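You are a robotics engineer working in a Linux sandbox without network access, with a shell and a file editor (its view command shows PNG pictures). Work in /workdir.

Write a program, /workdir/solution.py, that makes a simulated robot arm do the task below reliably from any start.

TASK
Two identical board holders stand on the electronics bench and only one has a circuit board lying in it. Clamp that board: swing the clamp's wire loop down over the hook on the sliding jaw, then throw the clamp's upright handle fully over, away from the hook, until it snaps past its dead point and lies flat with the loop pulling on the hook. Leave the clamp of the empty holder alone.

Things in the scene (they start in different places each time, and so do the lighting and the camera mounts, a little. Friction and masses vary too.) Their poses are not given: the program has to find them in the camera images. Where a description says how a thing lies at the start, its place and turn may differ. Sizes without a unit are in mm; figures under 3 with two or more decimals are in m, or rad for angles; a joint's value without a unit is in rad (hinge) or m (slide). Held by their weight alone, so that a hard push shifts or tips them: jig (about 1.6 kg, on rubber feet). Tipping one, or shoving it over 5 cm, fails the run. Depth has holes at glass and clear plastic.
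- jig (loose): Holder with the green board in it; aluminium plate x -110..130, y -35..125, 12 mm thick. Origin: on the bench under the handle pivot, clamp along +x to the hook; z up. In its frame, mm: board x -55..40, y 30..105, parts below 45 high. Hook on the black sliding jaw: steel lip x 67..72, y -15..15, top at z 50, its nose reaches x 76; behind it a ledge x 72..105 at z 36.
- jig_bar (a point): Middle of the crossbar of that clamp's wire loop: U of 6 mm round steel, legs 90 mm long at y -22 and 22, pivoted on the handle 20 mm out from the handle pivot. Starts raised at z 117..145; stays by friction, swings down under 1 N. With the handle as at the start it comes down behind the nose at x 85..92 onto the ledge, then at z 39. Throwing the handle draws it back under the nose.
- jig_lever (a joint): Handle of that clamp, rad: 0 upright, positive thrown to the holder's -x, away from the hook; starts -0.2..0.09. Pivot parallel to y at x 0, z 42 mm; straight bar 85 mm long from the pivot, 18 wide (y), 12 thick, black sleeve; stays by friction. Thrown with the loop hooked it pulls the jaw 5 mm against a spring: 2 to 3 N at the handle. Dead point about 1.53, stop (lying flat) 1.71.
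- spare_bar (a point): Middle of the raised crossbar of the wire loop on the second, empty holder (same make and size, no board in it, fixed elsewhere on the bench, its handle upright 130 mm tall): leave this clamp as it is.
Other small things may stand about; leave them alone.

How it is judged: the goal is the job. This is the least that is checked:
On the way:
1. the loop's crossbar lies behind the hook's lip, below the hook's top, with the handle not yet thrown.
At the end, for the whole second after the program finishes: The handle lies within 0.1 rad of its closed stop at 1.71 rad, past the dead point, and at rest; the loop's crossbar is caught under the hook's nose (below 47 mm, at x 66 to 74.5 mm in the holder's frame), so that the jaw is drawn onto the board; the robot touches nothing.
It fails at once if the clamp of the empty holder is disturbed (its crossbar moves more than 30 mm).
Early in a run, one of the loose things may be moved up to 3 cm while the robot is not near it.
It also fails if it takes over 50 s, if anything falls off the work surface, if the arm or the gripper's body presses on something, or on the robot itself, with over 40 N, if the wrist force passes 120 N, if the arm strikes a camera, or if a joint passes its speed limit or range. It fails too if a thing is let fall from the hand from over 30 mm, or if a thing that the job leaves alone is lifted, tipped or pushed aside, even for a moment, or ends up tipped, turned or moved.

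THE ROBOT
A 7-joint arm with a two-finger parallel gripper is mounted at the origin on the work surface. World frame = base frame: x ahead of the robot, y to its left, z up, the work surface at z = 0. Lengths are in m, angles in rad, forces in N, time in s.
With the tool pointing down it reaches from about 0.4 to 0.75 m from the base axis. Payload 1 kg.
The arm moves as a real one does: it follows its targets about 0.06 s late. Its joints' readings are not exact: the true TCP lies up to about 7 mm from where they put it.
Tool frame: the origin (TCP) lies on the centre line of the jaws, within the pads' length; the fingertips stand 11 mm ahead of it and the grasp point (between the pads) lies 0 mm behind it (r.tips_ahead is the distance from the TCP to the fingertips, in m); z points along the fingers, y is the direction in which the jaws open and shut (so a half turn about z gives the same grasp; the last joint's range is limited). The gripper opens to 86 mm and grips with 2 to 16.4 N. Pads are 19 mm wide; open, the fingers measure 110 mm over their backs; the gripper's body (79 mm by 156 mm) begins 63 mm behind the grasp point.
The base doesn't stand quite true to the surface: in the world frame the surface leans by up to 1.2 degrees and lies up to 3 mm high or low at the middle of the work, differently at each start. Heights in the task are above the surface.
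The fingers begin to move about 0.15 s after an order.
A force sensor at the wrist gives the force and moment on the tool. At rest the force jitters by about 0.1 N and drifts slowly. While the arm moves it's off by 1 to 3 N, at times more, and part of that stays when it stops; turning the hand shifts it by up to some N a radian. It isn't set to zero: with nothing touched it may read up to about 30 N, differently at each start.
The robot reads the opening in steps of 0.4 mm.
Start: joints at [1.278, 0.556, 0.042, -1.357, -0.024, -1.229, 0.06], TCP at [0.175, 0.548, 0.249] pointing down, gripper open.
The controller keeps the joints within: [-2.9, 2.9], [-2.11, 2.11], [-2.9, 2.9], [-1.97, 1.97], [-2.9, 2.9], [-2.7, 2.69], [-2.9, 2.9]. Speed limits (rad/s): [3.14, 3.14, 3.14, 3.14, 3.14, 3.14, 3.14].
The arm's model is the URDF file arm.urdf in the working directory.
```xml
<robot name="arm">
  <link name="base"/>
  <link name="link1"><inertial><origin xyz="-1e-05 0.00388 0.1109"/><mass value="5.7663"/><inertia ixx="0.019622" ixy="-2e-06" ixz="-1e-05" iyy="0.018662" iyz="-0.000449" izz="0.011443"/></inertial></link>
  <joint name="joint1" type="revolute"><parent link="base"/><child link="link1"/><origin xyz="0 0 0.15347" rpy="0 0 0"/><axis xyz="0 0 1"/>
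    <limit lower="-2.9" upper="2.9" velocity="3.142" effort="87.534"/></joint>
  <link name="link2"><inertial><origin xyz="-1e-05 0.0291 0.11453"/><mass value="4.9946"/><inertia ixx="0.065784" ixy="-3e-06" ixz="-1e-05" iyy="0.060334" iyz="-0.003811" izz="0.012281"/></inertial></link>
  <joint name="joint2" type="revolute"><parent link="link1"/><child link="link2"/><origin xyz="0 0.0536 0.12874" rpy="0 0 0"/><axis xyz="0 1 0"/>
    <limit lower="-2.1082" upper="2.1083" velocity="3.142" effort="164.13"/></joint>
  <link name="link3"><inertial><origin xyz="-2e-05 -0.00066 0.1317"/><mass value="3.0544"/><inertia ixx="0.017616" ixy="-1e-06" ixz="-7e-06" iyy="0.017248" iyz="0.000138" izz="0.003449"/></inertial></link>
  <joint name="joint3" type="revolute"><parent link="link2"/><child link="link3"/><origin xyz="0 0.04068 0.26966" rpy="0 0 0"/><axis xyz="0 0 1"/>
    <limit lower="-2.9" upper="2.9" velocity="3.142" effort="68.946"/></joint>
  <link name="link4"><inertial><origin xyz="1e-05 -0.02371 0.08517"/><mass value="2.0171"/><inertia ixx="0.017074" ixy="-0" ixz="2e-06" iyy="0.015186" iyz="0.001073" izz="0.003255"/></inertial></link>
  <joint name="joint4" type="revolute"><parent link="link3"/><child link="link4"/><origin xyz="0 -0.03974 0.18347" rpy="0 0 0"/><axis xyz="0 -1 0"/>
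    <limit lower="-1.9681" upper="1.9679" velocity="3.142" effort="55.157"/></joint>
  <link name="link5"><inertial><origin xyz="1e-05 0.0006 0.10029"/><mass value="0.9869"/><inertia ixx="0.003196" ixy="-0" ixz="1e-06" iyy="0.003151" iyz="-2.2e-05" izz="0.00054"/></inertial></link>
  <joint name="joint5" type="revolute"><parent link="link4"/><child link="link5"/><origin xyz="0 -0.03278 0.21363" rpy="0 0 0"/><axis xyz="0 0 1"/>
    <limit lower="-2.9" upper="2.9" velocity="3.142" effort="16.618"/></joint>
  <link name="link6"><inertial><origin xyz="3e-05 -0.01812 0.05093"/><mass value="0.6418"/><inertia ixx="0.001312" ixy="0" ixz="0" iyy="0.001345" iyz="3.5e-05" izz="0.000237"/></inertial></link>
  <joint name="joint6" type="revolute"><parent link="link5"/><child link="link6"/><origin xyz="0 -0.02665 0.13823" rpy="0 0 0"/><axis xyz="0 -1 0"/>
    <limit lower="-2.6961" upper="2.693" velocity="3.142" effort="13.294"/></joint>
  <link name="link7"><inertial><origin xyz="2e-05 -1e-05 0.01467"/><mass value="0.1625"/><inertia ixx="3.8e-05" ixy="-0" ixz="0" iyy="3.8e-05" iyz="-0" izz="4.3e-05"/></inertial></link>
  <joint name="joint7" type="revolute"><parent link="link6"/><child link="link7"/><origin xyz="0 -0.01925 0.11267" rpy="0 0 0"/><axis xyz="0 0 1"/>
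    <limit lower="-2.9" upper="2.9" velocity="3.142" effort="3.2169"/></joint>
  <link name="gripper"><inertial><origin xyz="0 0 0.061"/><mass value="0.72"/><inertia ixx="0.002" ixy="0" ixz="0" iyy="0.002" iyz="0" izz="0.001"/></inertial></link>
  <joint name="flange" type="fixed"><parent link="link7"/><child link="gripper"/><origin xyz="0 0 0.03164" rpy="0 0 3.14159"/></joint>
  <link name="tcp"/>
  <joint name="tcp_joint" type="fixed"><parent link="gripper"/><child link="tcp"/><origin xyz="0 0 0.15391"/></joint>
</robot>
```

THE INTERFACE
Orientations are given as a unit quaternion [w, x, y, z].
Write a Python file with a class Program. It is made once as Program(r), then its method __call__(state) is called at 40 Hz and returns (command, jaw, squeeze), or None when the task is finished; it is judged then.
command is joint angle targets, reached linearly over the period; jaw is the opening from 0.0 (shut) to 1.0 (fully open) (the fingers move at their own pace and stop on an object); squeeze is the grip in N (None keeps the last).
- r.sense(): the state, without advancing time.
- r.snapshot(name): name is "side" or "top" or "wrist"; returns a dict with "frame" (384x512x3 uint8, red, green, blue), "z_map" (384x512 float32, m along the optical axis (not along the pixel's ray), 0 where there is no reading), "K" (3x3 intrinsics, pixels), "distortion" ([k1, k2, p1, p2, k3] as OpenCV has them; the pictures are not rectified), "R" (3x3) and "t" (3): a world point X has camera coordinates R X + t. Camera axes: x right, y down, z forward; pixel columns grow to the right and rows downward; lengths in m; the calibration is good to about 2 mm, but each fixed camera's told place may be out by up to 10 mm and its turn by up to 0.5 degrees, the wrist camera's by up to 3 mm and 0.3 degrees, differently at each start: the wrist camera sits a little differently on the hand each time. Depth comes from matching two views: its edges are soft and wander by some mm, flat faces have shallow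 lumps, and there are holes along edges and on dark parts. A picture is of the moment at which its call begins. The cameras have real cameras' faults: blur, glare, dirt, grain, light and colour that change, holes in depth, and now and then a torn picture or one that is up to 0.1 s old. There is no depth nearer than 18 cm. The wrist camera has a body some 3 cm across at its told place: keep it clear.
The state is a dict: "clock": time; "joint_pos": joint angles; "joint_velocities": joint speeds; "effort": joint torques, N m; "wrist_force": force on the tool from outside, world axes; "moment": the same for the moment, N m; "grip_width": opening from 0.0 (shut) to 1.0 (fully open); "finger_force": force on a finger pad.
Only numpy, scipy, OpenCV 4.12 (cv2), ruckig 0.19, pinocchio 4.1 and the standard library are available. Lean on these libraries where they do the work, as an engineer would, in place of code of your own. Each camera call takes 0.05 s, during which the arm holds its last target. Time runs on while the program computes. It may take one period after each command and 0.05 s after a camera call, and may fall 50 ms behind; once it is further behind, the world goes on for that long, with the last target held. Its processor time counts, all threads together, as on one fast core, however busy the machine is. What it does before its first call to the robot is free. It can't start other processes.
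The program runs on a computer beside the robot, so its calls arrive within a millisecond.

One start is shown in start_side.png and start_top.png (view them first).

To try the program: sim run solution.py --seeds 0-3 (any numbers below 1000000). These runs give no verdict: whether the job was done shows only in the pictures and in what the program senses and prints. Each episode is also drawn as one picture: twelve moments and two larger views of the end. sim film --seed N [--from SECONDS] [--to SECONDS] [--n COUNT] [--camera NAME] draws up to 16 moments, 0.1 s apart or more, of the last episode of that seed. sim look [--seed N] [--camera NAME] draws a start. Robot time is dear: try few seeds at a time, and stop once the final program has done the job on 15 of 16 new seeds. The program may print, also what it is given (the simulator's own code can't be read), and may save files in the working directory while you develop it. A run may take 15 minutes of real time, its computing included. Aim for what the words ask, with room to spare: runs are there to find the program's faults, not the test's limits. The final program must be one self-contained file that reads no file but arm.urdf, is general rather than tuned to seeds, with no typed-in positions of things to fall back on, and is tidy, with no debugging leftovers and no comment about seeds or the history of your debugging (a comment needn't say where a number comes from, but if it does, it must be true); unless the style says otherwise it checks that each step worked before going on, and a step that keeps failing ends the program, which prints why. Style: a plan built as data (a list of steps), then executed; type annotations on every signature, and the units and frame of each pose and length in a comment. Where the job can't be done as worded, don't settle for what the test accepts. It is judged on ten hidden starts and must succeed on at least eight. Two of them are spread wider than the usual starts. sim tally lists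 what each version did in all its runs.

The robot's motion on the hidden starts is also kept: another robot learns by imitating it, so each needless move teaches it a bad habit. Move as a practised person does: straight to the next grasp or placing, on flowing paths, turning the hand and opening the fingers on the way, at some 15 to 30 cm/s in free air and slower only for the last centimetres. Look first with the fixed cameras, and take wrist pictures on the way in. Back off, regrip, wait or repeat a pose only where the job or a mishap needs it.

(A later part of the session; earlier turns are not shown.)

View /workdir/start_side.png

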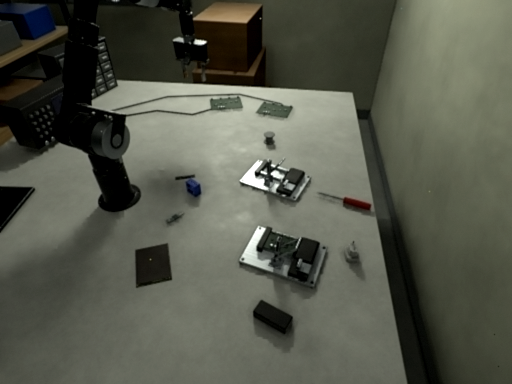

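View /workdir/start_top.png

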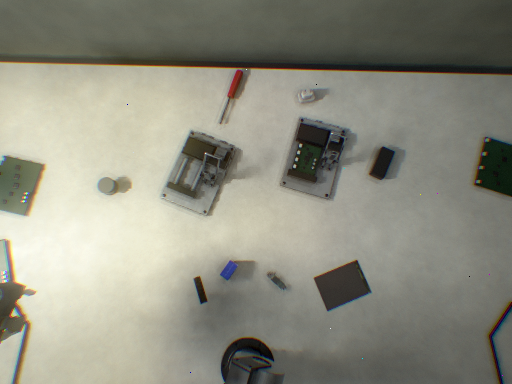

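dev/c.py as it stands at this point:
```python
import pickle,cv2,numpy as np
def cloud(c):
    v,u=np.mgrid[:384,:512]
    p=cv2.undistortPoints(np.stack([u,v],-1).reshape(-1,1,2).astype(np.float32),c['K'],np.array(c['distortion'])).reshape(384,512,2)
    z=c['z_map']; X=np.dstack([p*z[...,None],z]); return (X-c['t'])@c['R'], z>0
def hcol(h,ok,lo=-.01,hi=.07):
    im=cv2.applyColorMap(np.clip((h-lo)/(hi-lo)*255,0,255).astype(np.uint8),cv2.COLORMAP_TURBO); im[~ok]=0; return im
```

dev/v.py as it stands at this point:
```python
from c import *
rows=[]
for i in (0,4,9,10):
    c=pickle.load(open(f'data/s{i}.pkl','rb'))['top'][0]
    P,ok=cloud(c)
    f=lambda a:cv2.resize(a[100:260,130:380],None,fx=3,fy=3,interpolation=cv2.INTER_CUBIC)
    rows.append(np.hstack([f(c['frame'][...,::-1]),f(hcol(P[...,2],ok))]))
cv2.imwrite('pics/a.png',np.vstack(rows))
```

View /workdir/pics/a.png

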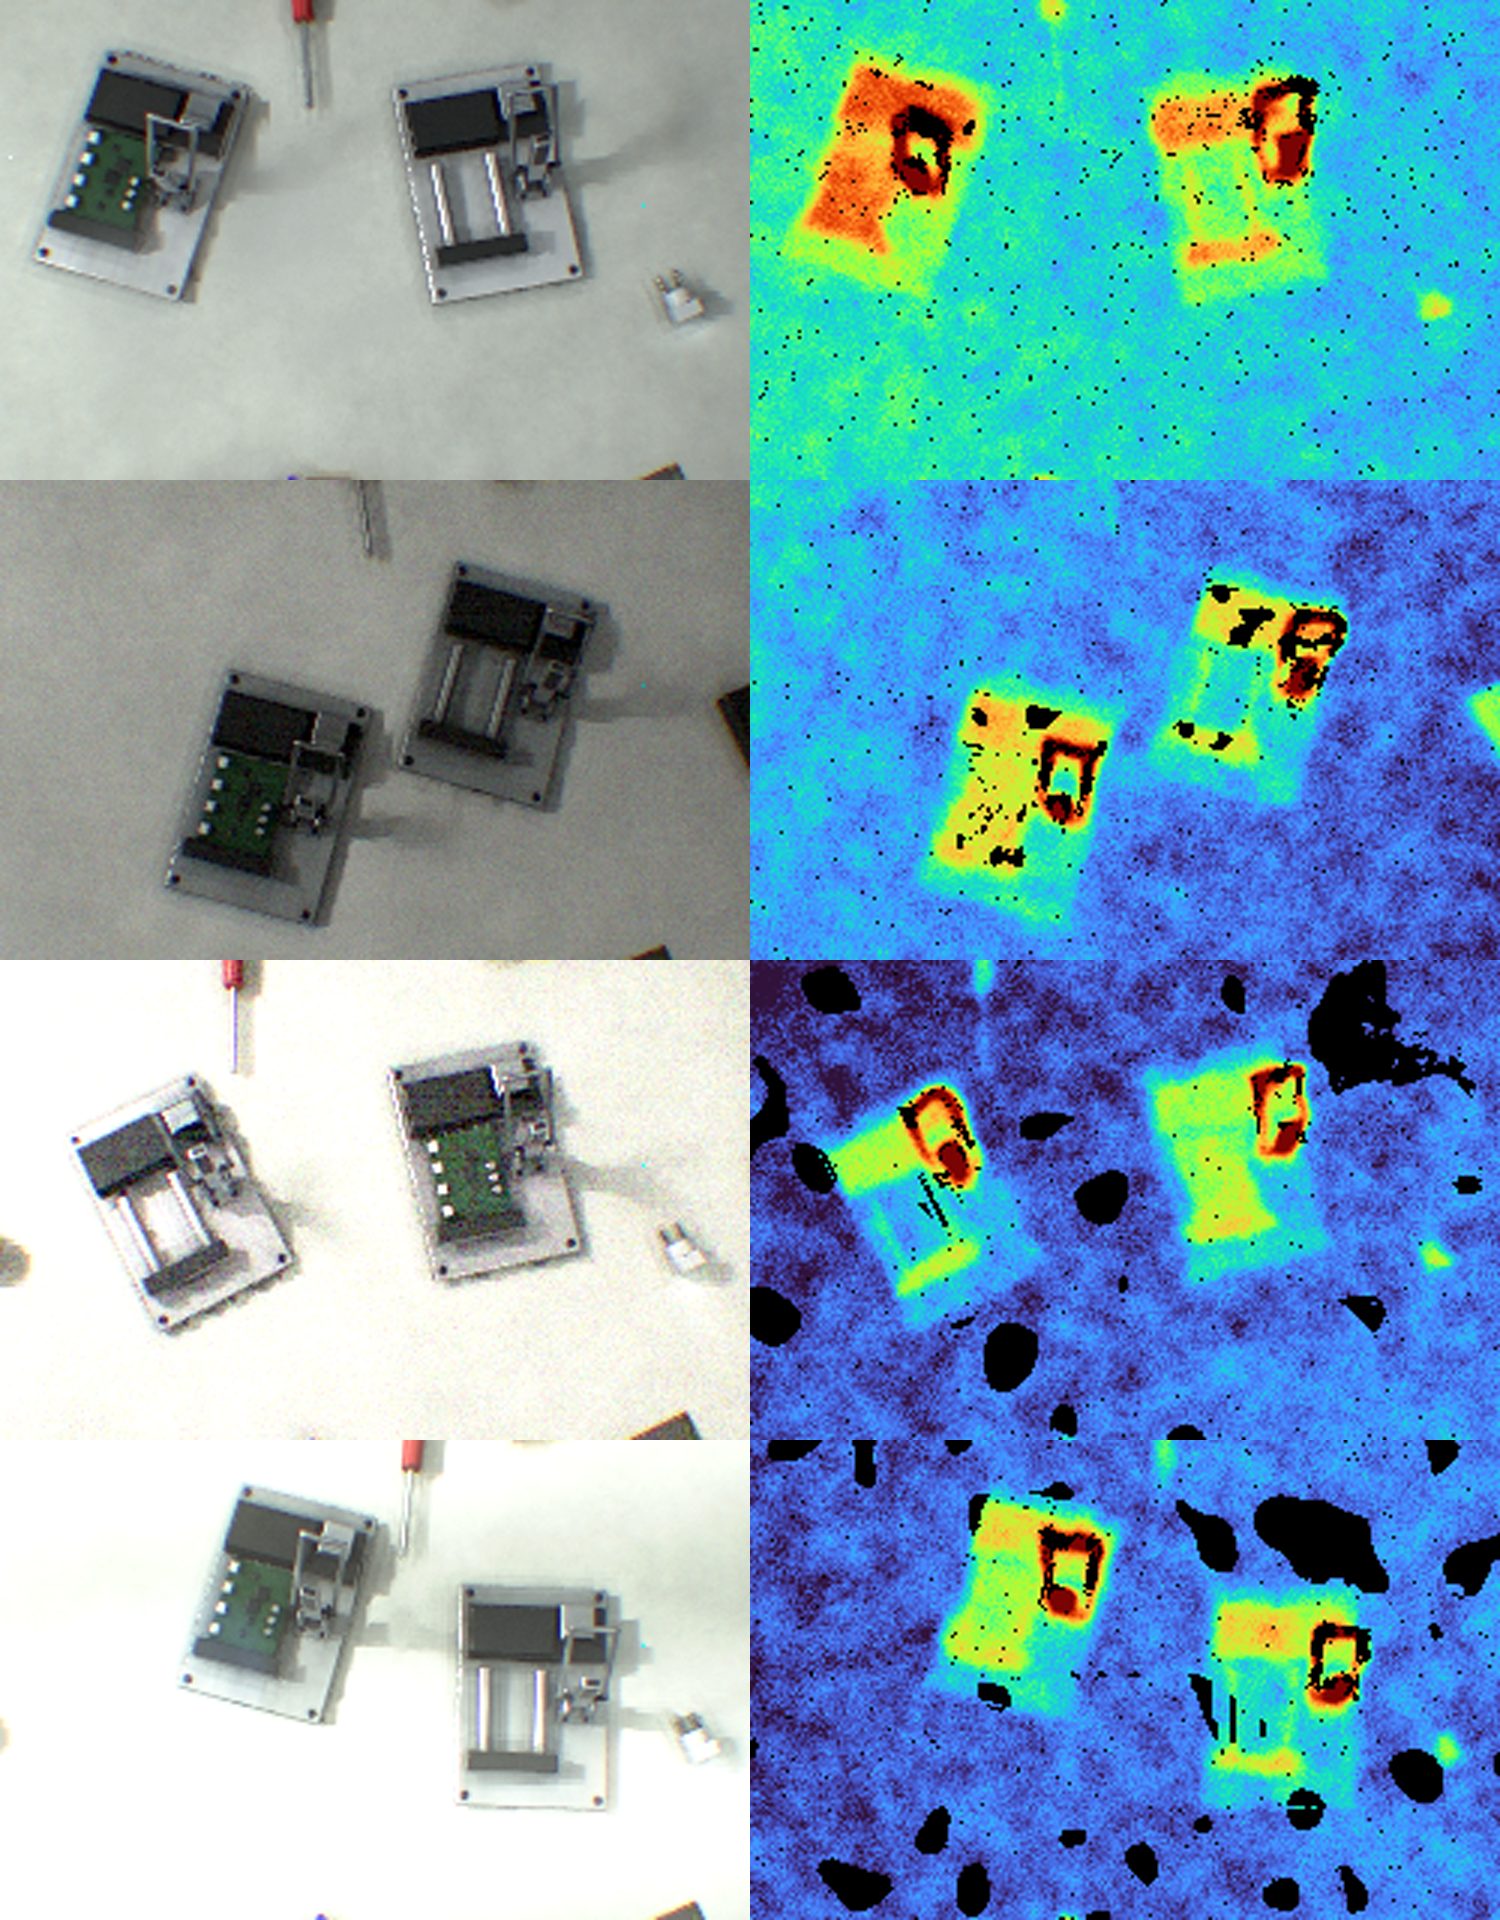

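```bash
cd /workdir; cat > dev/loc0.py <<'E'
from c import *
import time
G=0.005
def plane(P,ok):
    Q=P[::4,::4][ok[::4,::4]]; Q=Q[(abs(Q[:,2])<.04)&(np.hypot(Q[:,0],Q[:,1])<.85)&(Q[:,0]>.2)]
    A=np.c_[Q[:,:2],np.ones(len(Q))]; k=np.ones(len(Q),bool)
    for t in (.012,.007,.005,.005):
        c=np.linalg.lstsq(A[k],Q[k,2],rcond=None)[0]; k=abs(Q[:,2]-A@c)<t
    return c
BOX=[(-110,130,-35,125,12),(-75,-55,20,115,35),(45,105,-25,115,35),(-10,60,-25,25,42)]
def hm(x,y):
    h=np.zeros_like(x)
    for a,b,c,d,z in BOX: h[(x>a)&(x<b)&(y>c)&(y<d)]=z
    return h
def locate(c):
    P,ok=cloud(c); pl=plane(P,ok); h=(P[...,2]-P[...,0]*pl[0]-P[...,1]*pl[1]-pl[2])*1e3
    m=ok&(P[...,0]>.1)&(P[...,0]<1)&(abs(P[...,1])<.6)&(h>-20)&(h<160)
    i=((P[m][:,0]-.1)/G).astype(int)*240+((P[m][:,1]+.6)/G).astype(int)
    n=np.bincount(i,minlength=180*240); H=(np.bincount(i,np.clip(h[m],0,42),180*240)/np.maximum(n,1)).reshape(180,240).astype(np.float32); W=(n>0).reshape(180,240).astype(np.float32)
    gx,gy=np.mgrid[-40:41,-40:41]*G*1e3; S=[]
    A=np.radians(np.arange(-180,180,3))
    for a in A:
        x=np.cos(a)*gx+np.sin(a)*gy; y=-np.sin(a)*gx+np.cos(a)*gy
        T=hm(x,y).astype(np.float32); M=((x>-125)&(x<145)&(y>-50)&(y<140)&~((x>-55)&(x<45)&(y>25)&(y<110))).astype(np.float32)
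        f=lambda I,K:cv2.filter2D(I,-1,K,borderType=cv2.BORDER_CONSTANT)
        w=f(W,M); S.append((f(H*H,M)-2*f(H,T*M)+f(W,T*T*M)+200*(M.sum()-w))/M.sum())
    S=np.array(S); out=[]
    for _ in range(3):
        a,i,j=np.unravel_index(S.argmin(),S.shape); x,y=.1+(i+.5)*G,-.6+(j+.5)*G
        X=(P[...,0]-x)*np.cos(A[a])+(P[...,1]-y)*np.sin(A[a]); Y=-(P[...,0]-x)*np.sin(A[a])+(P[...,1]-y)*np.cos(A[a])
        b=ok&(X>-.045)&(X<.03)&(Y>.04)&(Y<.095)
        out.append((x,y,A[a],S.min(),np.median(h[b]) if b.any() else 0)); S[:,max(i-25,0):i+25,max(j-25,0):j+25]=1e9
    return out,pl
if __name__=='__main__':
  for s in range(12):
    o,pl=locate(pickle.load(open(f'data/s{s}.pkl','rb'))['top'][0]); print(s,np.round(o,3).tolist(),pl.round(3))
E
python dev/loc0.py
cat > dev/kin.py <<'E'
import pinocchio as pin, numpy as np
m=pin.buildModelFromUrdf('arm.urdf'); d=m.createData(); F=m.getFrameId('tcp')
Q0=np.array([1.278, 0.556, 0.042, -1.357, -0.024, -1.229, 0.06])
def fk(q): pin.framesForwardKinematics(m,d,q); return d.oMf[F].copy()
def ik(q,p,R,n=5):
    q=q.copy()
    for _ in range(n):
        T=fk(q); e=np.r_[p-T.translation,pin.log3(R@T.rotation.T)]
        J=pin.computeFrameJacobian(m,d,q,F,pin.LOCAL_WORLD_ALIGNED)
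        Ji=J.T@np.linalg.inv(J@J.T+1e-5*np.eye(6)); z=np.zeros(7); z[2]=-.02*q[2]
        q+=Ji@e+z-Ji@(J@z)
    return q
def down(yaw,tilt=0): return pin.rpy.rpyToMatrix(0,tilt,yaw)@np.diag([-1.,1,-1])
if __name__=='__main__':
    print(fk(Q0))
    for r in (.3,.35,.4,.5,.7,.75,.8):
      for z in (.05,.12,.2):
        print(r,z,[ik(Q0*[0,1,0,1,0,1,0],np.array([r,0,z]),down(0,t),40).round(2)[[1,3,5,6]].tolist() for t in (0,.3)])
E
python dev/kin.py
```

```text
0 [[0.602, 0.188, -0.314, 47.764, 32.503], [0.612, -0.187, 0.209, 54.47, 14.043], [0.728, 0.233, 2.723, 170.874, 31.475]] [-0.002  0.013  0.015]
1 [[0.412, -0.167, 0.052, 47.564, 29.152], [0.558, 0.138, -0.052, 50.831, 14.645], [0.962, -0.372, -0.838, 173.548, -153.088]] [ 0.02   0.001 -0.003]
2 [[0.542, 0.238, -0.262, 43.178, 14.385], [0.448, -0.088, 0.262, 54.558, 28.534], [0.948, -0.022, 0.524, 159.067, -5.119]] [-0.021  0.006  0.011]
3 [[0.538, 0.098, -0.262, 41.263, 31.261], [0.532, -0.182, -0.209, 53.866, 13.68], [0.662, 0.153, 2.827, 161.953, 21.245]] [-0.014 -0.001 -0.002]
4 [[0.578, -0.202, -0.262, 56.144, 12.953], [0.448, 0.042, -0.209, 56.614, 32.182], [0.702, -0.147, 2.827, 158.957, 10.484]] [0.006 0.015 0.001]
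5 [[0.558, 0.153, -0.419, 55.046, 15.178], [0.568, -0.337, -0.157, 57.623, 30.046], [0.522, 0.462, 0.0, 154.141, -0.969]] [-0.002  0.018 -0.   ]
6 [[0.538, 0.163, -0.052, 45.075, 30.626], [0.602, -0.212, -0.262, 60.345, 10.53], [0.952, -0.217, 0.524, 170.909, -0.194]] [-0.013 -0.001  0.01 ]
7 [[0.542, 0.213, 0.262, 33.753, 12.925], [0.572, -0.182, -0.157, 47.647, 31.673], [0.958, -0.212, 0.524, 170.855, 0.991]] [ 0.016  0.016 -0.008]
8 [[0.568, 0.168, 0.157, 50.821, 30.295], [0.578, -0.192, -0.314, 54.992, 12.266], [0.702, -0.137, 2.827, 155.171, 20.015]] [-0.007 -0.003  0.012]
9 [[0.588, 0.153, 0.471, 52.852, 12.607], [0.598, -0.182, 0.157, 62.788, 31.579], [0.972, 0.208, 0.0, 166.847, -1.339]] [-0.011 -0.008  0.005]
10 [[0.602, 0.068, -0.314, 53.832, 29.53], [0.508, -0.212, -0.052, 60.908, 13.489], [0.948, -0.037, 0.209, 158.835, -4.383]] [ 0.002 -0.008 -0.   ]
11 [[0.542, 0.182, -0.209, 44.649, 31.852], [0.538, -0.202, 0.314, 61.685, 14.176], [0.602, -0.078, -2.67, 169.659, 11.93]] [-0.016  0.015  0.004]
  R =
    0.304173     0.952617  0.000454196
    0.952617    -0.304173 -3.77047e-05
 0.000102236  0.000444144           -1
  p = 0.175271 0.547702 0.249369

0.3 0.05 [[0.39, -2.6, -0.28, -2.24], [0.56, -2.43, -0.79, -2.36]]
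0.3 0.12 [[0.2, -2.42, -0.53, -2.91], [0.34, -2.27, -0.9, -2.8]]
0.3 0.2 [[0.03, -2.28, -0.83, -3.04], [0.18, -2.14, -1.14, -2.95]]
0.35 0.05 [[0.45, -2.41, -0.36, -2.55], [0.58, -2.2, -0.82, -2.62]]
0.35 0.12 [[0.28, -2.3, -0.59, -2.89], [0.42, -2.12, -0.98, -2.8]]
0.35 0.2 [[0.12, -2.17, -0.85, -3.01], [0.28, -2.01, -1.19, -2.91]]
0.4 0.05 [[0.51, -2.24, -0.45, -2.68], [0.64, -2.01, -0.9, -2.73]]
0.4 0.12 [[0.36, -2.17, -0.65, -2.87], [0.51, -1.96, -1.06, -2.81]]
0.4 0.2 [[0.21, -2.05, -0.89, -2.97], [0.38, -1.87, -1.25, -2.89]]
0.5 0.05 [[0.64, -1.93, -0.64, -2.76], [0.78, -1.64, -1.09, -2.84]]
0.5 0.12 [[0.51, -1.88, -0.8, -2.84], [0.68, -1.61, -1.23, -2.85]]
0.5 0.2 [[0.4, -1.78, -1.0, -2.91], [0.57, -1.53, -1.41, -2.87]]
0.7 0.05 [[0.97, -1.19, -1.08, -2.84], [1.23, -0.59, -1.69, -2.97]]
0.7 0.12 [[0.88, -1.14, -1.21, -2.86], [1.17, -0.5, -1.82, -2.98]]
0.7 0.2 [[0.82, -1.03, -1.38, -2.89], [1.17, -0.25, -2.1, -3.02]]
0.75 0.05 [[1.08, -0.92, -1.24, -2.89], [1.41, 0.08, -2.02, -3.26]]
0.75 0.12 [[1.02, -0.85, -1.37, -2.91], [1.8, -2.45, -2.3, -4.62]]
0.75 0.2 [[0.97, -0.71, -1.55, -2.94], [0.98, 7.07, 1.67, 12.35]]
0.8 0.05 [[1.27, -0.45, -1.49, -2.99], [11.09, -18.3, -2.25, -15.89]]
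0.8 0.12 [[1.26, -0.24, -1.7, -3.04], [-46.14, 75.52, -19.69, -59.34]]
0.8 0.2 [[1.22, -0.11, -1.95, -3.15], [26.13, -30.88, -21.29, 22.62]]
```

```bash
cd /workdir; sed -i 's/np.diag(\[-1.,1,-1\])/np.diag([1.,-1,-1])/; s/for t in (0,.3)/for t in (0,.2,.4,.6)/; s/\[\[1,3,5,6\]\]/[[1,3,5]]/; s/(.3,.35,.4,.5,.7,.75,.8)/(.3,.35,.4,.45,.5,.6,.7,.75,.8)/' dev/kin.py; python dev/kin.py
```

```text
  R =
    0.304173     0.952617  0.000454196
    0.952617    -0.304173 -3.77047e-05
 0.000102236  0.000444144           -1
  p = 0.175271 0.547702 0.249369

0.3 0.05 [[0.5, -2.34, -0.3], [0.56, -2.21, -0.58], [0.65, -2.06, -0.83], [0.76, -1.91, -1.07]]
0.3 0.12 [[0.29, -2.31, -0.55], [0.39, -2.16, -0.79], [0.5, -2.02, -1.02], [0.63, -1.89, -1.23]]
0.3 0.2 [[0.11, -2.2, -0.84], [0.23, -2.06, -1.05], [0.36, -1.94, -1.25], [0.49, -1.82, -1.43]]
0.35 0.05 [[0.54, -2.23, -0.38], [0.61, -2.07, -0.67], [0.7, -1.91, -0.93], [0.82, -1.76, -1.17]]
0.35 0.12 [[0.37, -2.18, -0.6], [0.46, -2.02, -0.86], [0.57, -1.87, -1.1], [0.69, -1.73, -1.32]]
0.35 0.2 [[0.21, -2.08, -0.86], [0.32, -1.93, -1.09], [0.44, -1.8, -1.3], [0.57, -1.67, -1.5]]
0.4 0.05 [[0.59, -2.09, -0.47], [0.66, -1.92, -0.76], [0.76, -1.76, -1.02], [0.88, -1.59, -1.27]]
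0.4 0.12 [[0.44, -2.04, -0.66], [0.53, -1.88, -0.93], [0.64, -1.72, -1.18], [0.76, -1.57, -1.41]]
0.4 0.2 [[0.3, -1.95, -0.9], [0.41, -1.79, -1.14], [0.53, -1.65, -1.37], [0.65, -1.51, -1.58]]
0.45 0.05 [[0.64, -1.95, -0.55], [0.72, -1.77, -0.85], [0.83, -1.59, -1.12], [0.94, -1.41, -1.39]]
0.45 0.12 [[0.51, -1.9, -0.73], [0.61, -1.73, -1.01], [0.72, -1.56, -1.27], [0.84, -1.39, -1.51]]
0.45 0.2 [[0.39, -1.81, -0.95], [0.5, -1.64, -1.2], [0.62, -1.48, -1.44], [0.74, -1.32, -1.67]]
0.5 0.05 [[0.7, -1.8, -0.64], [0.79, -1.61, -0.94], [0.9, -1.41, -1.23], [1.02, -1.21, -1.51]]
0.5 0.12 [[0.58, -1.75, -0.81], [0.68, -1.57, -1.09], [0.8, -1.38, -1.36], [0.93, -1.19, -1.63]]
0.5 0.2 [[0.47, -1.66, -1.0], [0.58, -1.48, -1.27], [0.71, -1.3, -1.53], [0.84, -1.12, -1.78]]
0.6 0.05 [[0.84, -1.46, -0.84], [0.95, -1.24, -1.16], [1.08, -0.98, -1.48], [1.25, -0.66, -1.83]]
0.6 0.12 [[0.74, -1.42, -0.98], [0.86, -1.19, -1.29], [1.0, -0.94, -1.61], [1.18, -0.62, -1.95]]
0.6 0.2 [[0.66, -1.33, -1.15], [0.78, -1.1, -1.46], [0.94, -0.84, -1.77], [1.13, -0.5, -2.12]]
0.7 0.05 [[1.02, -1.05, -1.07], [1.17, -0.71, -1.46], [1.38, -0.3, -2.03], [20.95, -20.45, -7.41]]
0.7 0.12 [[0.94, -1.0, -1.2], [1.11, -0.64, -1.59], [1.36, -0.36, -2.23], [-8.44, -22.95, -63.88]]
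0.7 0.2 [[0.88, -0.89, -1.37], [1.08, -0.47, -1.79], [1.32, -0.07, -4.01], [26.47, 25.11, 2.11]]
0.75 0.05 [[1.14, -0.77, -1.24], [1.36, -0.22, -1.81], [8.16, -47.93, 34.08], [18.74, -65.0, -27.96]]
0.75 0.12 [[1.08, -0.7, -1.37], [1.28, -0.33, -1.97], [7.06, -73.91, -17.31], [2.13, -1.54, -3.16]]
0.75 0.2 [[1.04, -0.55, -1.56], [1.24, 5.88, -2.15], [-14.16, 30.96, -9.96], [-14.53, 43.53, -20.58]]
0.8 0.05 [[1.37, -0.25, -1.54], [0.7, -5.72, 5.02], [-22.5, 3.8, -15.49], [17.6, -3.08, 1.84]]
0.8 0.12 [[1.27, -0.22, -1.71], [32.92, -12.26, 35.72], [20.78, -180.91, -78.41], [29.89, -11.89, -27.64]]
0.8 0.2 [[1.23, -0.38, -1.95], [-41.75, 120.8, 8.14], [1.95, -4.5, 37.62], [-36.05, -33.04, 2.22]]
```

```bash
cd /workdir; cat > dev/look.py <<'E'
import sys; sys.path.insert(0,'/workdir/dev')
from kin import *
from loc0 import *
import pickle,time
class Program:
    def __init__(s,r): s.r=r; s.g=s.run()
    def __call__(s,st): s.st=st; return next(s.g,None)
    def go(s,p,R,T,jaw):
        A=fk(s.q); w=pin.log3(R@A.rotation.T); n=int(T*40)
        for i in range(1,n+1):
            u=i/n; u=u**3*(10-15*u+6*u*u)
            s.q=ik(s.q,A.translation+(p-A.translation)*u,pin.exp3(w*u)@A.rotation,3); yield s.q,jaw,5
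        for i in range(12): yield s.q,jaw,5
    def run(s):
        s.q=s.st['joint_pos'].copy(); top=s.r.snapshot('top')
        o,pl=locate(top); x,y,a,_,_=max(o[:2],key=lambda t:t[4])
        Rz=down(a)@np.diag([1.,-1,-1]); out=[]
        for p,t,j in (((.03,0,.26),0,1),((.03,0,.20),0,.45),((.05,0,.17),0,0),((.08,0,.18),.5,.45),((0,.07,.2),0,1)):
            yield from s.go(np.array([x,y,0])+Rz@p,down(a,t),3 if not out else 1,j)
            out.append((s.r.snapshot('wrist'),s.st,s.r.snapshot('side')))
        pickle.dump((out,(x,y,a)),open(f'data/w{time.time():.0f}.pkl','wb'))
E
sim run dev/look.py --seeds 0; mv data/w1*.pkl data/L0.pkl; cat > dev/v.py <<'E'
from c import *
o,p=pickle.load(open('data/L0.pkl','rb'))
for k,idx in enumerate(((0,1),(2,3,4))):
  rows=[]
  for i in idx:
    c=o[i][0]; P,ok=cloud(c)
    f=lambda a:cv2.resize(a,None,fx=1.8,fy=1.8,interpolation=cv2.INTER_CUBIC)
    rows.append(np.hstack([f(c['frame'][...,::-1]),f(hcol(P[...,2],ok,-.01,.15))]))
  cv2.imwrite(f'pics/a{k}.png',np.vstack(rows))
E
python dev/v.py; ls pics
```

View /workdir/pics/a0.png

View /workdir/pics/a1.png

```text
seed 0: stopped at 10.49 s: joint 4 passed its speed limit (10.49 s, 3.59 s of it while the program computed)
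  peaks (forces smoothed over 0.04 s; joint_speed as a share of its limit): {'wrist_N': 1.51, 'joint_speed': 1.21}
seed 0 drawn, picture: /workdir/pics/film_13_0.png
1 run
a.png
film_13_0.png
side.png
top.png
mv: cannot stat 'data/w1*.pkl': No such file or directory
Traceback (most recent call last):
  File "/workdir/dev/v.py", line 2, in <module>
    o,p=pickle.load(open('data/L0.pkl','rb'))
                    ~~~~^^^^^^^^^^^^^^^^^^^^
FileNotFoundError: [Errno 2] No such file or directory: 'data/L0.pkl'
```

```text
The path /workdir/pics/a0.png does not exist. Please provide a valid path.
```

```text
The path /workdir/pics/a1.png does not exist. Please provide a valid path.
```

```bash
cd /workdir; sed -i 's/((.08,0,.18),.5,.45)/((-.02,0,.2),.25,.45)/' dev/look.py; sim run dev/look.py --seeds 0; mv data/w1*.pkl data/L0.pkl; python dev/v.py
```

View /workdir/pics/a0.png

View /workdir/pics/a1.png

```text
seed 0: ran (13.94 s, 3.59 s of it while the program computed)
  peaks (forces smoothed over 0.04 s; joint_speed as a share of its limit): {'wrist_N': 0.79, 'joint_speed': 0.21}
seed 0 drawn, picture: /workdir/pics/film_14_0.png
1 run
```

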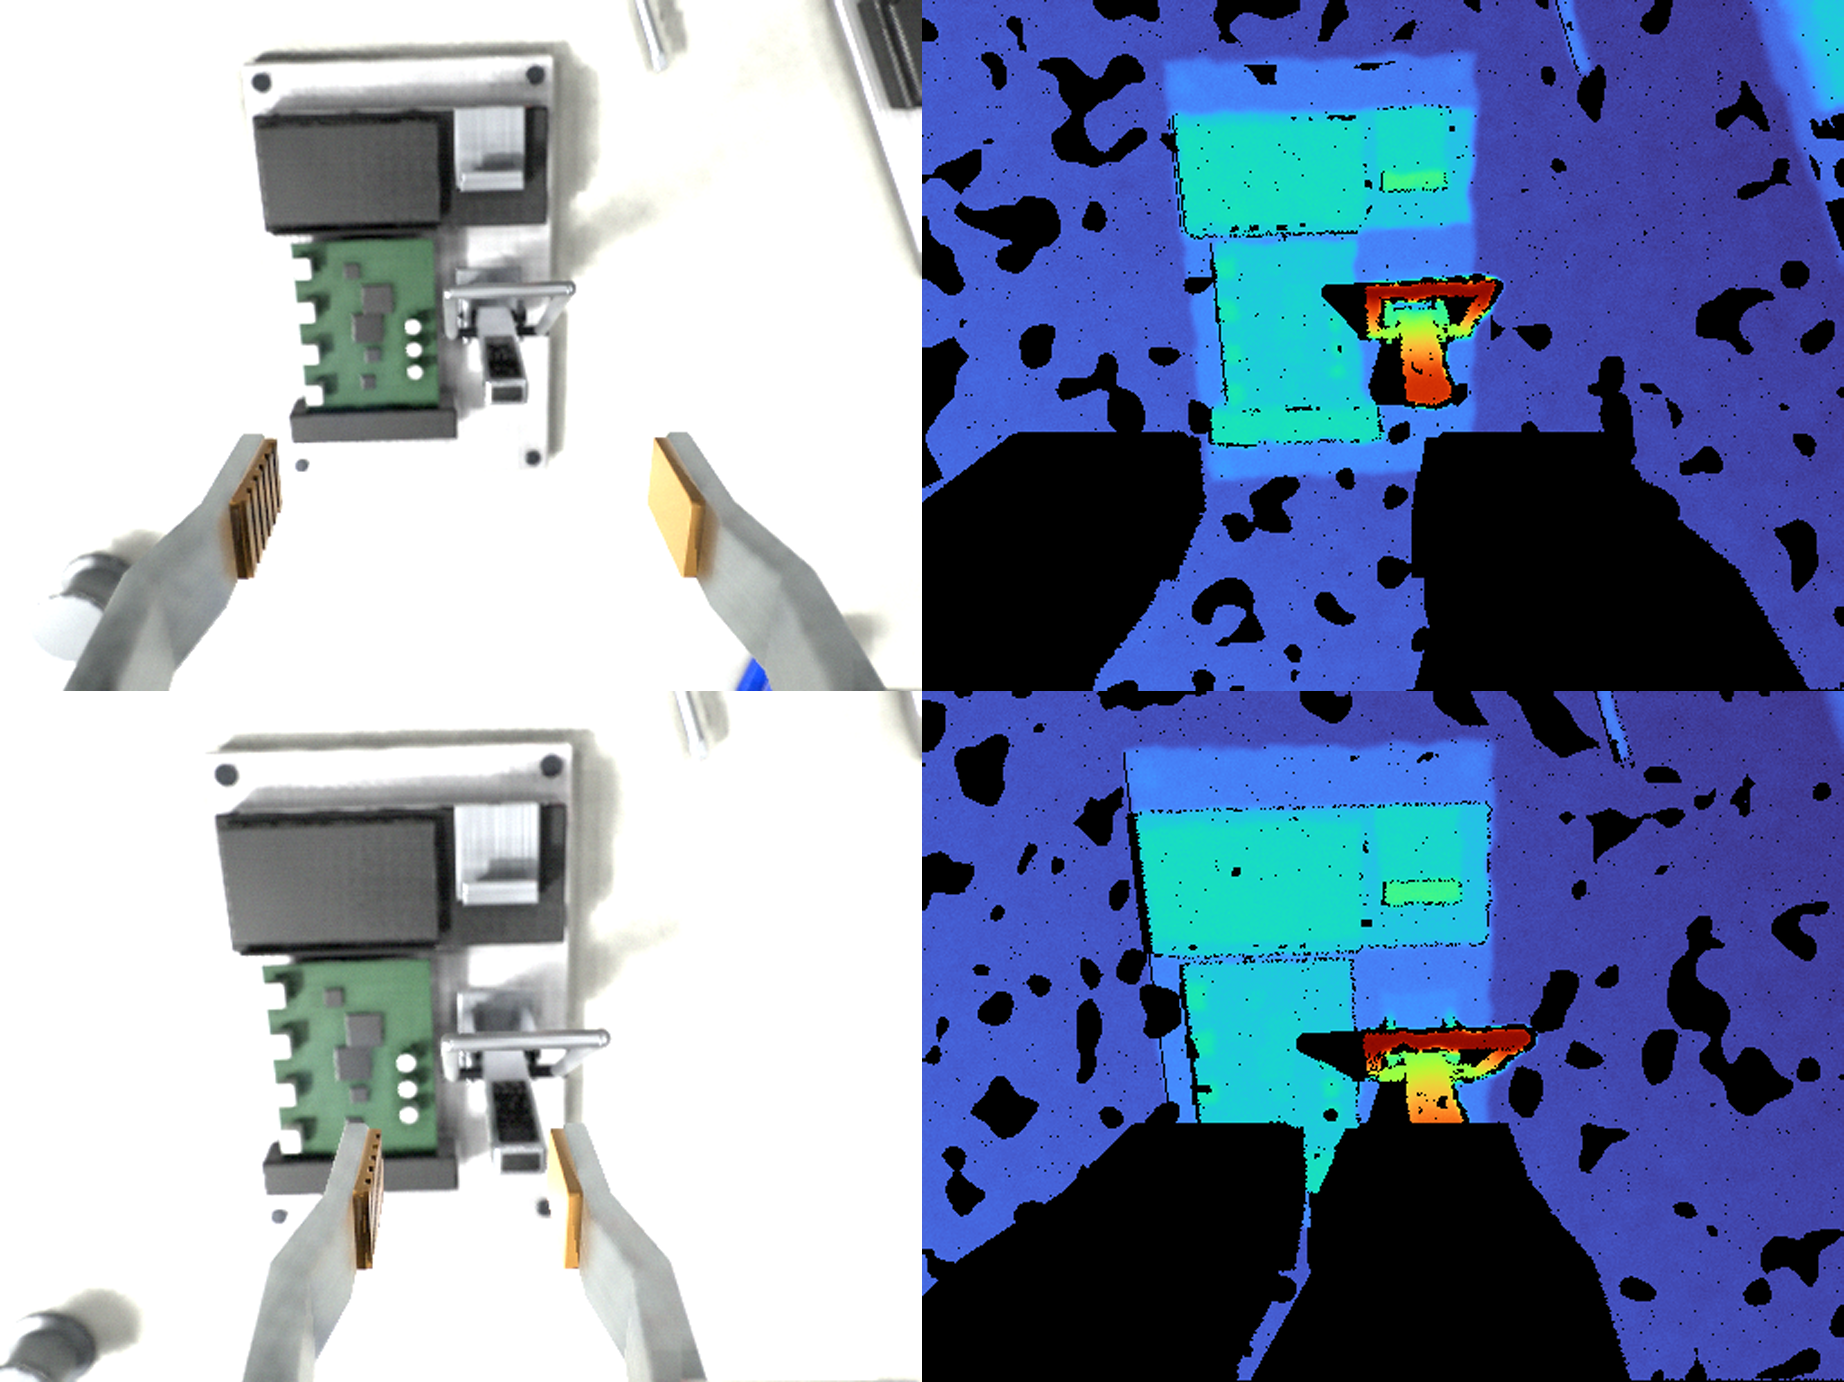

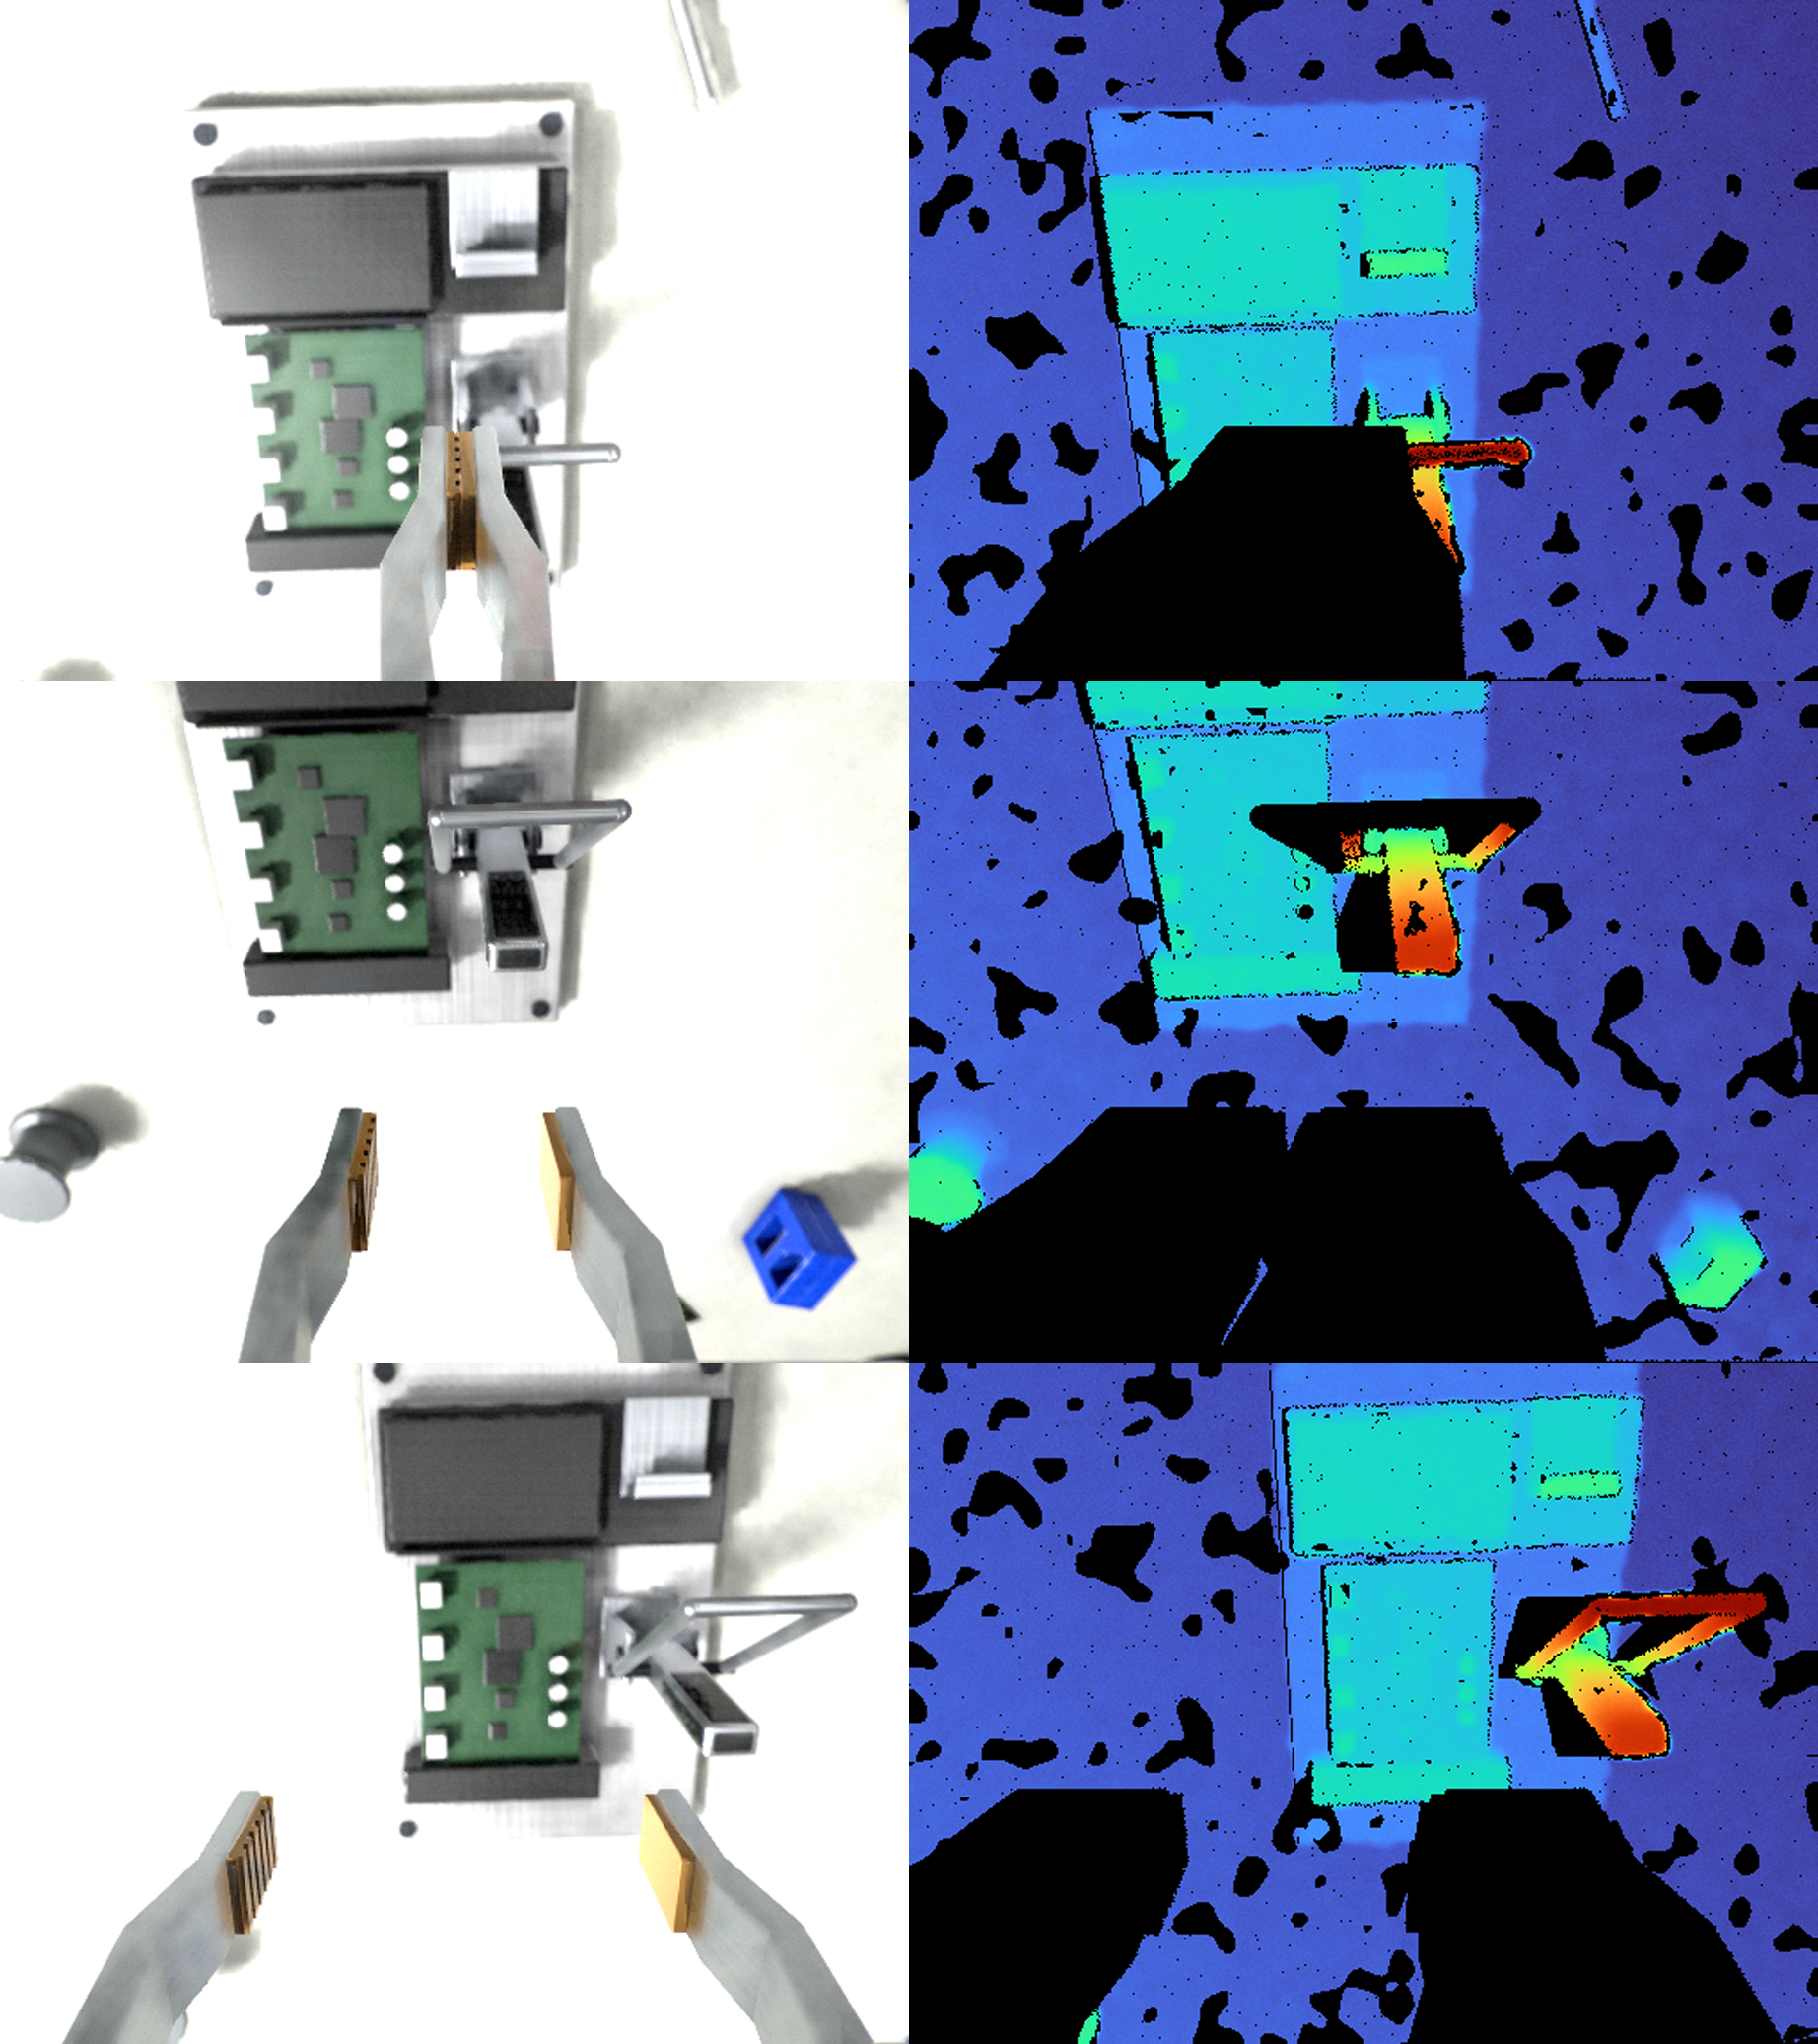

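```bash
cd /workdir; cat > dev/v.py <<'E'
from c import *
from kin import *
from loc0 import plane
np.set_printoptions(precision=4,suppress=True,linewidth=150)
o,(x,y,a)=pickle.load(open('data/L0.pkl','rb'))
for c,st,_ in o:
    T=fk(st['joint_pos']); C=-c['R'].T@c['t']; print(T.rotation.T@(C-T.translation), pin.log3(T.rotation.T@c['R'].T), st['grip_width'], st['wrist_force'])
for s in range(6):
    D=pickle.load(open(f'data/s{s}.pkl','rb')); c=D['wrist'][0]; T=fk(D['st']['joint_pos']); C=-c['R'].T@c['t']; print(s,T.rotation.T@(C-T.translation), pin.log3(T.rotation.T@c['R'].T))
ims=[]
for i in (0,1,4):
    c=o[i][0]; P,ok=cloud(c); pl=plane(P,ok); print(pl)
    n=np.r_[-pl[:2],1]; n/=np.linalg.norm(n); aa=a+0.025; ex=np.array([np.cos(aa),np.sin(aa),0]); ex-=n*(ex@n); ex/=np.linalg.norm(ex); R=np.c_[ex,np.cross(n,ex),n]
    Q=((P-[x,y,pl@[x,y,1]])@R*1e3)[ok]; Q=Q[np.argsort(Q[:,2])]
    H=np.full((900,720),-99.); 
    u=((160-Q[:,0])*3).astype(int); v=((160-Q[:,1])*3).astype(int); m=(u>0)&(u<897)&(v>0)&(v<717)
    for du in range(3):
      for dv in range(3): H[u[m]+du,v[m]+dv]=np.maximum(H[u[m]+du,v[m]+dv],Q[m,2])
    im=hcol(H,H>-99,-3,60)
    for g in range(-140,160,20):
        cv2.line(im,(0,(160-g)*3),(720,(160-g)*3),(200,200,200),1); cv2.putText(im,str(g),(0,(160-g)*3),0,.4,(255,255,255))
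        cv2.line(im,((160-g)*3,0),((160-g)*3,900),(200,200,200),1); cv2.putText(im,str(g),((160-g)*3,12),0,.4,(255,255,255))
    ims.append(im)
    for nm,(x0,x1,y0,y1) in dict(plate=(112,120,0,80),jaw=(55,90,30,90),low=(50,58,-25,5),ledge=(85,95,-20,-5),fix=(-66,-60,30,80),board=(-40,30,40,70)).items():
        m=(Q[:,0]>x0)&(Q[:,0]<x1)&(Q[:,1]>y0)&(Q[:,1]<y1); print(nm,np.median(Q[m,2]).round(1),end=' ')
    print()
cv2.imwrite('pics/a.png',np.hstack(ims))
E
python dev/v.py
```

View /workdir/pics/a.png

```text
[ 0.0836 -0.0022 -0.1347] [-0.2503 -0.2496  1.5559] 1.0016366612111294 [  4.233    6.099  -11.8615]
[ 0.0836 -0.0022 -0.1347] [-0.2502 -0.2496  1.5559] 0.45073649754500816 [  4.2881   5.9426 -11.4932]
[ 0.0837 -0.0021 -0.1346] [-0.2505 -0.2497  1.5561] 0.004173486088379705 [  4.1996   5.883  -11.7139]
[ 0.0836 -0.0022 -0.1347] [-0.2502 -0.2496  1.556 ] 0.45073649754500816 [  4.0999   5.8314 -12.064 ]
[ 0.083  -0.0029 -0.1349] [-0.2499 -0.2501  1.5546] 1.0016366612111294 [  4.4802   6.0731 -11.6978]
0 [ 0.0837 -0.0023 -0.1348] [-0.25   -0.2495  1.5558]
1 [ 0.0838 -0.0022 -0.1351] [-0.2496 -0.2489  1.556 ]
2 [ 0.0839 -0.0022 -0.1354] [-0.2491 -0.2483  1.5561]
3 [ 0.0838 -0.0022 -0.1351] [-0.2496 -0.249   1.556 ]
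4 [ 0.0839 -0.0021 -0.1358] [-0.2488 -0.2477  1.5562]
5 [ 0.0837 -0.0024 -0.1348] [-0.25   -0.2496  1.5557]
[-0.0067  0.0195  0.0043]
plate 12.1 jaw 36.3 low 30.3 ledge 36.0 fix 35.7 board 30.7 
[-0.0067  0.0197  0.004 ]
plate 12.3 jaw 36.3 low 30.3 ledge 36.5 fix 35.9 board 30.6 
[-0.0072  0.0189  0.0037]
plate 12.3 jaw 36.2 low 30.3 ledge 36.1 fix 35.8 board 30.7
```

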